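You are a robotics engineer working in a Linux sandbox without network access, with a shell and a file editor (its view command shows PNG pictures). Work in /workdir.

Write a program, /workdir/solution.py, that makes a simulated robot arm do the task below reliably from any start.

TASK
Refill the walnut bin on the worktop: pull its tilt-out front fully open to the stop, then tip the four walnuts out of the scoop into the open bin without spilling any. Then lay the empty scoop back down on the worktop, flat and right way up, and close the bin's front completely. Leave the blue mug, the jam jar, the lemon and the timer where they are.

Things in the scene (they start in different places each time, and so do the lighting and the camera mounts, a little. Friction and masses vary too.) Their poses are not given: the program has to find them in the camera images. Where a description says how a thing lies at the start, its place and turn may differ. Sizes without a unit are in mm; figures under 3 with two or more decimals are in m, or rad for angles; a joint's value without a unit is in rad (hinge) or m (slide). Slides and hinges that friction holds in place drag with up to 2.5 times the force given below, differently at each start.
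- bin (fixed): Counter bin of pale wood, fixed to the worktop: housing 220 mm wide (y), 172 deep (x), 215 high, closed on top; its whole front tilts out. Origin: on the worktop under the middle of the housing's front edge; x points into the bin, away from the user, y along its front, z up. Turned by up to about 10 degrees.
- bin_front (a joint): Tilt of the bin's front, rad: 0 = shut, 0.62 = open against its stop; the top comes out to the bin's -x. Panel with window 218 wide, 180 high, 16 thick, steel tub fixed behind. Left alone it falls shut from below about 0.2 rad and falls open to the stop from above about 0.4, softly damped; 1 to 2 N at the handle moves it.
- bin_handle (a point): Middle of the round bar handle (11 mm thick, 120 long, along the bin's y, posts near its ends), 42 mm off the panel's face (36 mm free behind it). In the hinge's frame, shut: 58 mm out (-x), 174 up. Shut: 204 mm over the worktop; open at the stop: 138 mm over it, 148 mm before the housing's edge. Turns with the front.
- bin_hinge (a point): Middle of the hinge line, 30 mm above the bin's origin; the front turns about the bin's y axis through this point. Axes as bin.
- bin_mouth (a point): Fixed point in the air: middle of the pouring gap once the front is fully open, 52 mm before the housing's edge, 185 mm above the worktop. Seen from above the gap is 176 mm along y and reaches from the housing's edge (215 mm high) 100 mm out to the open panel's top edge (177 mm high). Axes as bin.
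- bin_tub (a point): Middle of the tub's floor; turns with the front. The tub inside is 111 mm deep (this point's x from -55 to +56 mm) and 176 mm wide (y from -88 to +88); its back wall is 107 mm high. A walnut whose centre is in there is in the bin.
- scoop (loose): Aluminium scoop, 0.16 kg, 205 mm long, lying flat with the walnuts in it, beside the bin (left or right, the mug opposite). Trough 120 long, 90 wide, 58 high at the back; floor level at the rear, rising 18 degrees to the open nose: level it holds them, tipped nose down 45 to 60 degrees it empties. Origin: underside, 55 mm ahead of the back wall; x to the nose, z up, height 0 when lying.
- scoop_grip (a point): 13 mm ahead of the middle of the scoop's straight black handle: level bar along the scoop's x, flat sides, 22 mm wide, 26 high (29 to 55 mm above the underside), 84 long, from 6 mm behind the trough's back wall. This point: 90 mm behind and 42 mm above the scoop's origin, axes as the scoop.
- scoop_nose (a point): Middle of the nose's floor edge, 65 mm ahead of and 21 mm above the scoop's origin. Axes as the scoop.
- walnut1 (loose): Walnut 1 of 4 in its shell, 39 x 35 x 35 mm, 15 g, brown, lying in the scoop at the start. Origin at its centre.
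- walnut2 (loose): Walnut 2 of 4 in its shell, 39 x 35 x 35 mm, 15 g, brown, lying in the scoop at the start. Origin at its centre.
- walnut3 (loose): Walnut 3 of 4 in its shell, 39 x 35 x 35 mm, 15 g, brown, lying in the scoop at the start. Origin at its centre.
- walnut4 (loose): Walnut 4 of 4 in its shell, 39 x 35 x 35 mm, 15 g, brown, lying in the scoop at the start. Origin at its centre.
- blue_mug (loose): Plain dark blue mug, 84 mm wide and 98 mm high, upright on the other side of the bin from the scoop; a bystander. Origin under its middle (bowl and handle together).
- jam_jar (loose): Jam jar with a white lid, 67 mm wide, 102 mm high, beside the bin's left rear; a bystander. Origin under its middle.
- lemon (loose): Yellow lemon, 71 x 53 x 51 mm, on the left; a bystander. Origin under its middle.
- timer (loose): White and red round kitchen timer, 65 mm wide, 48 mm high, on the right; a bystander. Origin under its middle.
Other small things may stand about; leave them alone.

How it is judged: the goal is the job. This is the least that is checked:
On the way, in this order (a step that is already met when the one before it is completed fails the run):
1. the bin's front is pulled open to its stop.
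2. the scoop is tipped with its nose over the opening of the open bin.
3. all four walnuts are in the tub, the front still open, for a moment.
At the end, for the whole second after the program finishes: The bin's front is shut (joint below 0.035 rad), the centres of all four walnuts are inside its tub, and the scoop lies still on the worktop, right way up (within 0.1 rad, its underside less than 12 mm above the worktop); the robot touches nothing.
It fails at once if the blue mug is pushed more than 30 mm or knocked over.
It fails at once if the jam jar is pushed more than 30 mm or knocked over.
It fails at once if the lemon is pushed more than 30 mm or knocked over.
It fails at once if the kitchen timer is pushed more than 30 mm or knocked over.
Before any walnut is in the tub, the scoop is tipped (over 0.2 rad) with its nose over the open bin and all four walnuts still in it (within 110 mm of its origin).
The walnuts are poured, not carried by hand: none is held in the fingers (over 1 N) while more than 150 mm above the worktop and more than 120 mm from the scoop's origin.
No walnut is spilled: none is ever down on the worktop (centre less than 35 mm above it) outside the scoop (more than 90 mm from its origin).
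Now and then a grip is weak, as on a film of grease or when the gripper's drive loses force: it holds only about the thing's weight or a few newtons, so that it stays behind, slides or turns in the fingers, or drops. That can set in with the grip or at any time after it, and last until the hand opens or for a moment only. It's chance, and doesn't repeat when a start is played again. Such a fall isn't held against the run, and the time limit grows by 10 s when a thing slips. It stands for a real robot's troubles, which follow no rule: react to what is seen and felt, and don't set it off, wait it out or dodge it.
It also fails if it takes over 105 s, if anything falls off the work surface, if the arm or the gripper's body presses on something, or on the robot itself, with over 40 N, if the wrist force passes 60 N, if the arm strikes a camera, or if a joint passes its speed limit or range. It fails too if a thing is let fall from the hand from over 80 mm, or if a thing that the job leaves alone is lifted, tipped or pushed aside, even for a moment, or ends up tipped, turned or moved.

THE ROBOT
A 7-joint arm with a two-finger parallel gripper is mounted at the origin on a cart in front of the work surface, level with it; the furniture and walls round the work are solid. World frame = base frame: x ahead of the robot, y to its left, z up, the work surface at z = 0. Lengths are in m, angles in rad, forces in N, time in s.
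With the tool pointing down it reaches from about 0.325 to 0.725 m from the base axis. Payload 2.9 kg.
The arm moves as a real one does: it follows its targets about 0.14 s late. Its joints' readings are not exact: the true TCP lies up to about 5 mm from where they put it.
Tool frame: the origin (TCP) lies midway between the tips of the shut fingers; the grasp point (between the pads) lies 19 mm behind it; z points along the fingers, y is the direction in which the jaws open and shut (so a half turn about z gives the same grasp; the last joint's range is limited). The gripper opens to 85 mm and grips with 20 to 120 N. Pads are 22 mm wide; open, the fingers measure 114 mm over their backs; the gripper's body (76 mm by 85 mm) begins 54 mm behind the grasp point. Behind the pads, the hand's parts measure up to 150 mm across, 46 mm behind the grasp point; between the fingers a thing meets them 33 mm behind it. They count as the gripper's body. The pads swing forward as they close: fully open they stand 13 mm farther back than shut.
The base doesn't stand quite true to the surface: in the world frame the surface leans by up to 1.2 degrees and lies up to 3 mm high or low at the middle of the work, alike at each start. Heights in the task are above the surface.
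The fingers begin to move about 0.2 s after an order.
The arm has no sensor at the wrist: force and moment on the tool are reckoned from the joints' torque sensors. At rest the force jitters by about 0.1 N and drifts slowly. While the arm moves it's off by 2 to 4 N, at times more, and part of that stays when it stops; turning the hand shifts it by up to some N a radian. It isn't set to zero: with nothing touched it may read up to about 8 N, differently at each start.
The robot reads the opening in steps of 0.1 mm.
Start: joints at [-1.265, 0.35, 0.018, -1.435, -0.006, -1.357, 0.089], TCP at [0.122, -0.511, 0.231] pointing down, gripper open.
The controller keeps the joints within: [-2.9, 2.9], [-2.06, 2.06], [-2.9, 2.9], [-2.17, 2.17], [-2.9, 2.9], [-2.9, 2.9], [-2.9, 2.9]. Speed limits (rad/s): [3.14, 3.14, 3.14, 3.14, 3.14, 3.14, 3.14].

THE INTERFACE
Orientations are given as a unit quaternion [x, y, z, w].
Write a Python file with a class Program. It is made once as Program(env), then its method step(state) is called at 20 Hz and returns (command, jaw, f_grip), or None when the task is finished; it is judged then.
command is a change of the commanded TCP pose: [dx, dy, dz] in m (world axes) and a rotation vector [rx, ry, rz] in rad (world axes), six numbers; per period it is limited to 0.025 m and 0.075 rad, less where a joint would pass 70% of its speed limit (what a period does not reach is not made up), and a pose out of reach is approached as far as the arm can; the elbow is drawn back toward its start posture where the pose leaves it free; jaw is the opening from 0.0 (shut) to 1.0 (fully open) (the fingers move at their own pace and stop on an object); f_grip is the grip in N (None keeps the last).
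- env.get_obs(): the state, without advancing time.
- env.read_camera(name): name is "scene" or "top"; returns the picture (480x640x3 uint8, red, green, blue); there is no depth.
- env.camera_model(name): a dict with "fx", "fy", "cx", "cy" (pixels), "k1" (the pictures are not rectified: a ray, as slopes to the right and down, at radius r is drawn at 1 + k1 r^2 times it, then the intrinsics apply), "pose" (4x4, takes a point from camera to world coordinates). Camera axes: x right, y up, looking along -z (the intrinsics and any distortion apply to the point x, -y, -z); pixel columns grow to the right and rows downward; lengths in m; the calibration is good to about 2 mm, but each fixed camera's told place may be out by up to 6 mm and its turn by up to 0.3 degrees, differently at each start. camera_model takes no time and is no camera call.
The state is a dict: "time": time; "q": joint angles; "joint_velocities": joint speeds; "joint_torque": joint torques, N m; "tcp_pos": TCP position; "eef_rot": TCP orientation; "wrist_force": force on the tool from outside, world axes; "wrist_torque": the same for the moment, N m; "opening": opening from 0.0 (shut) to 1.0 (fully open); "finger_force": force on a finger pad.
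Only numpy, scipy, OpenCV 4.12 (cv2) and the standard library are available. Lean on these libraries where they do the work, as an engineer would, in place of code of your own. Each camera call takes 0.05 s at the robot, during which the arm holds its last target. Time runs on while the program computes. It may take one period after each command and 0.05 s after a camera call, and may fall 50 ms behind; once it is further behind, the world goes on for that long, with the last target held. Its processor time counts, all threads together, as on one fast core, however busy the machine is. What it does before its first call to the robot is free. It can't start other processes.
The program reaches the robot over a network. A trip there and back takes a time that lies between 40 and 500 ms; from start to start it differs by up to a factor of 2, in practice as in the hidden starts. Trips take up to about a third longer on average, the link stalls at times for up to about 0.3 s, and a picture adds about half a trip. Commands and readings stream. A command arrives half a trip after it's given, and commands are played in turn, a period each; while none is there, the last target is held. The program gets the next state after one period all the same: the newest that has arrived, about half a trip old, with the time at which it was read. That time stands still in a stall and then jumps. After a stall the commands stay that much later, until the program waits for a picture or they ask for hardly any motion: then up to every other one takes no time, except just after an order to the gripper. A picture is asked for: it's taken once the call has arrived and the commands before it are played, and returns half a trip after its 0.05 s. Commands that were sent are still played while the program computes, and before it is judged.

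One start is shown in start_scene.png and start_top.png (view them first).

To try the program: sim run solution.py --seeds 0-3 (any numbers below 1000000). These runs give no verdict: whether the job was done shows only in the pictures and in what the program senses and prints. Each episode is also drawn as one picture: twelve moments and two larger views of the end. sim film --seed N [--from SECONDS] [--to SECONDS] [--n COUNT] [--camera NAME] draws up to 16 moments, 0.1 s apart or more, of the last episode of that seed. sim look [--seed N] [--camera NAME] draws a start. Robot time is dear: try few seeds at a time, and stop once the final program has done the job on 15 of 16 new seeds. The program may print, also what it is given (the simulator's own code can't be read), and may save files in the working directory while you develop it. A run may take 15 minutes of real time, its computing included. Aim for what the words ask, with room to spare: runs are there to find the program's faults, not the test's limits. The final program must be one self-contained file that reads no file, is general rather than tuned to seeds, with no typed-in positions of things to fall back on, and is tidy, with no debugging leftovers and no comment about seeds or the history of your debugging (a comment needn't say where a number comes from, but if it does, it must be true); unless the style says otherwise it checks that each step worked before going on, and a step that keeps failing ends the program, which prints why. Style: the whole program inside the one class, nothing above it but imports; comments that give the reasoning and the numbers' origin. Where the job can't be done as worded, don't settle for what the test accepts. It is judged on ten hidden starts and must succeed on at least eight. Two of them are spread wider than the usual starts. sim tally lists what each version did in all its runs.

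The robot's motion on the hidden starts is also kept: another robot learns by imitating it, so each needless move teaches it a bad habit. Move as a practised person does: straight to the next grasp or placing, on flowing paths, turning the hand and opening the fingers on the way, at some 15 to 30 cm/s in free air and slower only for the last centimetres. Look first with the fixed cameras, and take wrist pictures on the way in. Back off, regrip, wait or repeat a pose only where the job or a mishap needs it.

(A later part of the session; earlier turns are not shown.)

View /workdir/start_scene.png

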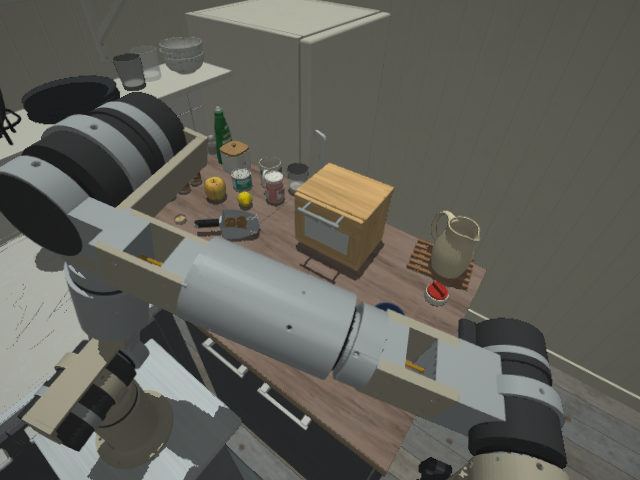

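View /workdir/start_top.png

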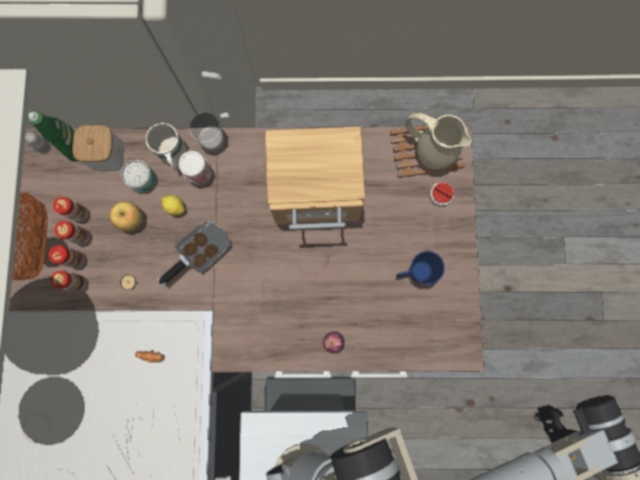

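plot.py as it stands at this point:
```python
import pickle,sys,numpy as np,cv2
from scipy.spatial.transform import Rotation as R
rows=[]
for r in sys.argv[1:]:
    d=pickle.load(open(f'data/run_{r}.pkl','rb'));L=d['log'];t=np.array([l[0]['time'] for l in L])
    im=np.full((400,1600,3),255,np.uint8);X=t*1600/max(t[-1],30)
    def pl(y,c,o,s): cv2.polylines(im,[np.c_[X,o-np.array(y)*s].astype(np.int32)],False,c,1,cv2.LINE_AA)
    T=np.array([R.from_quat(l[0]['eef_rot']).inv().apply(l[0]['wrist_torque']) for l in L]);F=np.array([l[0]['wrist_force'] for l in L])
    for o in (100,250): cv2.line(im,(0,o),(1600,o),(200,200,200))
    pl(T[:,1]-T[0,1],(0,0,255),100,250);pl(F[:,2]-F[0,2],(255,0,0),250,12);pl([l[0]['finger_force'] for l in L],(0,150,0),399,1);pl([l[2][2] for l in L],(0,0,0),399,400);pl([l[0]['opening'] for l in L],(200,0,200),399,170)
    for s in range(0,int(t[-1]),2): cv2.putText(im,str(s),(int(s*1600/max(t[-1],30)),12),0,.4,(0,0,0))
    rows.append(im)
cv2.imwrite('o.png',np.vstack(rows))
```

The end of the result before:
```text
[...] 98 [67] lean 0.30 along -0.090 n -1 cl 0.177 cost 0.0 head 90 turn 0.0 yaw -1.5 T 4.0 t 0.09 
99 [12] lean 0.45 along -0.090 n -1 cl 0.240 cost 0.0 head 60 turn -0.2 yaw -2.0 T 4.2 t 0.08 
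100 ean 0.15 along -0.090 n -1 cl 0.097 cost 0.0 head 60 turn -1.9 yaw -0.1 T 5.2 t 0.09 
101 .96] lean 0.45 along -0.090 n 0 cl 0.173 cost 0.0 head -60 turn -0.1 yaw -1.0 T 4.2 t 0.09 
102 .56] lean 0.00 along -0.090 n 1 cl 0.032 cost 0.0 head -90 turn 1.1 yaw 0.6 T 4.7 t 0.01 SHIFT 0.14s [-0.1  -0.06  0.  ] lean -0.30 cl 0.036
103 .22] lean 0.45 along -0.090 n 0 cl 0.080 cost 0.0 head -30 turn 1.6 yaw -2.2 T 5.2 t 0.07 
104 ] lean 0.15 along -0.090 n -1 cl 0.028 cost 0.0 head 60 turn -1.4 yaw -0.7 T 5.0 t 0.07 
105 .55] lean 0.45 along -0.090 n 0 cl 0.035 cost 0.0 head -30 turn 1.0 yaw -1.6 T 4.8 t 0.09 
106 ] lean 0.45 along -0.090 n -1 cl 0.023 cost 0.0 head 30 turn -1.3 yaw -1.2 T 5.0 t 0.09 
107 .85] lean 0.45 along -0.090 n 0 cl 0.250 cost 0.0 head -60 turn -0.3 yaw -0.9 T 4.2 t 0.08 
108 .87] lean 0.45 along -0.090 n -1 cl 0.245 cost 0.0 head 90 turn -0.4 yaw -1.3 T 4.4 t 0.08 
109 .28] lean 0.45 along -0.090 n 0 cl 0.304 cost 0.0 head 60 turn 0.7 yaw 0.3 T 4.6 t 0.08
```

```bash
cd /workdir; OMP_NUM_THREADS=1 python3 tsee.py 2>&1 | grep "0.71 nuts"; python3 -c "
import cv2
a=cv2.imread('m1.png')[0:600];cv2.imwrite('m1.png',a)"; sim run dev.py --seeds 4-11 > out.txt; grep -v "drawn\|printed" out.txt | sed 's/(forces.*limit)//'; python3 plot.py $(grep -o 'run_[0-9]*' out.txt | cut -c5- | head -4); cp o.png o1.png;  python3 plot.py $(grep -o 'run_[0-9]*' out.txt | cut -c5- | tail -4)
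```

View /workdir/o1.png

View /workdir/o.png

```text
41 [ 0.539 -0.015  0.026] [0.389 0.364 0.363] 0.71 nuts 0.5 ang -0.008 0.00 -0.008 0.00 t 0.07 0.09
seed 4: stopped at 20.83 s: the program stopped with an error, or used up its computing time (20.83 s, 0.22 s of it while the program computed)
  peaks : {'wrist_N': 31.29, 'joint_speed': 0.39}
    Traceback (most recent call last):
      File "/workdir/dev.py", line 795, in step
        out=super().step(st)
      File "/workdir/dev.py", line 85, in step
        command = next(self.commands, None)
      File "/workdir/dev.py", line 777, in job
        yield from self.shut_front()
      File "/workdir/dev.py", line 744, in shut_front
        yield from self.follow(self.path(self.pose, [self.leg(arc, pace=0.5), self.leg(away, 0.3)]))
      File "/workdir/dev.py", line 474, in follow
        raise self.Mishap("the hand ran into something")
    program.Program.Mishap: the hand ran into something
    [ 0.604  0.098  0.    -0.138  0.     0.   ] [ 0.544  0.318  0.    -0.029  0.     0.   ] 0.15 0 -0.5235987755982988
    front scene 0.6080000000000005
    scoop [ 0.544  0.315  0.    -0.02   0.     0.   ] [ 0.544  0.318  0.    -0.029  0.     0.   ] 0.0 []
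    /workdir/data/run_2599.pkl
seed 5: ran (27.75 s, 0.19 s of it while the program computed)
  peaks : {'wrist_N': 11.94, 'joint_speed': 0.59}
    [ 0.656 -0.038  0.    -0.071  0.     0.   ] [ 0.409 -0.388  0.     3.031  0.     0.   ] 0.45 -1 5.235987755982988
    front top 0.6040000000000005
    scoop [ 0.408 -0.385  0.     3.031  0.     0.   ] [ 0.409 -0.388  0.     3.031  0.     0.   ] 0.0 []
    front scene -0.02799999999999997
    front top -0.01599999999999996
    /workdir/data/run_2597.pkl
seed 6: ran (24.65 s, 0.22 s of it while the program computed)
  peaks : {'wrist_N': 19.29, 'joint_speed': 0.66}
    [ 0.535  0.03   0.    -0.04   0.     0.   ] [ 0.494 -0.259  0.    -0.269  0.     0.   ] 0.15 0 0.5235987755982988
    front top 0.0520000000000001
    scoop [ 0.494 -0.258  0.    -0.278  0.     0.   ] [ 0.494 -0.259  0.    -0.269  0.     0.   ] 0.0 []
    front scene -0.011999999999999955
    front top 5.551115123125783e-17
    /workdir/data/run_2598.pkl
seed 7: ran (25.3 s, 0.18 s of it while the program computed)
  peaks : {'wrist_N': 19.02, 'joint_speed': 0.54}
    [ 0.58   0.055  0.    -0.086  0.     0.   ] [0.539 0.316 0.    0.455 0.    0.   ] 0.15 0 -0.5235987755982989
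    front scene 0.6000000000000005
    scoop [0.537 0.315 0.    0.472 0.    0.   ] [0.539 0.316 0.    0.455 0.    0.   ] 0.0 []
    front scene -0.02799999999999997
    front top 5.551115123125783e-17
    /workdir/data/run_2600.pkl
seed 8: ran (26.72 s, 0.19 s of it while the program computed)
  peaks : {'wrist_N': 13.51, 'joint_speed': 0.4}
    [0.579 0.077 0.    0.091 0.    0.   ] [ 0.524 -0.28   0.     1.405  0.     0.   ] 0.45 -1 1.0471975511965976
    front top 0.07200000000000012
    scoop [ 0.524 -0.282  0.     1.378  0.     0.   ] [ 0.524 -0.28   0.     1.405  0.     0.   ] 0.0 []
    front scene -0.019999999999999962
    front top -0.003999999999999948
    /workdir/data/run_2629.pkl
seed 9: stopped at 18.92 s: the program stopped with an error, or used up its computing time (18.92 s, 0.14 s of it while the program computed)
  peaks : {'wrist_N': 30.17, 'joint_speed': 0.42}
    Traceback (most recent call last):
      File "/workdir/dev.py", line 795, in step
        out=super().step(st)
      File "/workdir/dev.py", line 85, in step
        command = next(self.commands, None)
      File "/workdir/dev.py", line 776, in job
        yield from self.pour(plan)
      File "/workdir/dev.py", line 728, in pour
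        yield from self.follow(self.path(self.pose, [
      File "/workdir/dev.py", line 474, in follow
        raise self.Mishap("the hand ran into something")
    program.Program.Mishap: the hand ran into something
    [0.607 0.033 0.    0.091 0.    0.   ] [ 0.523 -0.374  0.    -1.638  0.     0.   ] 0.3 0 -0.5235987755982988
    front top 0.08000000000000013
    /workdir/data/run_2637.pkl
seed 10: ran (26.44 s, 0.15 s of it while the program computed)
  peaks : {'wrist_N': 12.52, 'joint_speed': 0.52}
    [ 0.585 -0.091  0.    -0.117  0.     0.   ] [0.523 0.335 0.    1.208 0.    0.   ] 0.45 -1 0.5235987755982988
    front scene 0.6120000000000005
    scoop [0.521 0.335 0.    1.205 0.    0.   ] [0.523 0.335 0.    1.208 0.    0.   ] 0.0 []
    front scene -0.023999999999999966
    front top -0.003999999999999948
    /workdir/data/run_2640.pkl
seed 11: ran (28.12 s, 0.23 s of it while the program computed)
  peaks : {'wrist_N': 17.53, 'joint_speed': 0.58}
    [ 0.507  0.078  0.    -0.152  0.     0.   ] [ 0.399 -0.268  0.    -2.784  0.     0.   ] 0.3 1 -0.5235987755982988
    front top 0.044000000000000095
    scoop [ 0.398 -0.268  0.    -2.775  0.     0.   ] [ 0.399 -0.268  0.    -2.784  0.     0.   ] 0.0 []
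    front scene 0.6000000000000005
    front top 0.044000000000000095
    /workdir/data/run_2643.pkl
8 run
```

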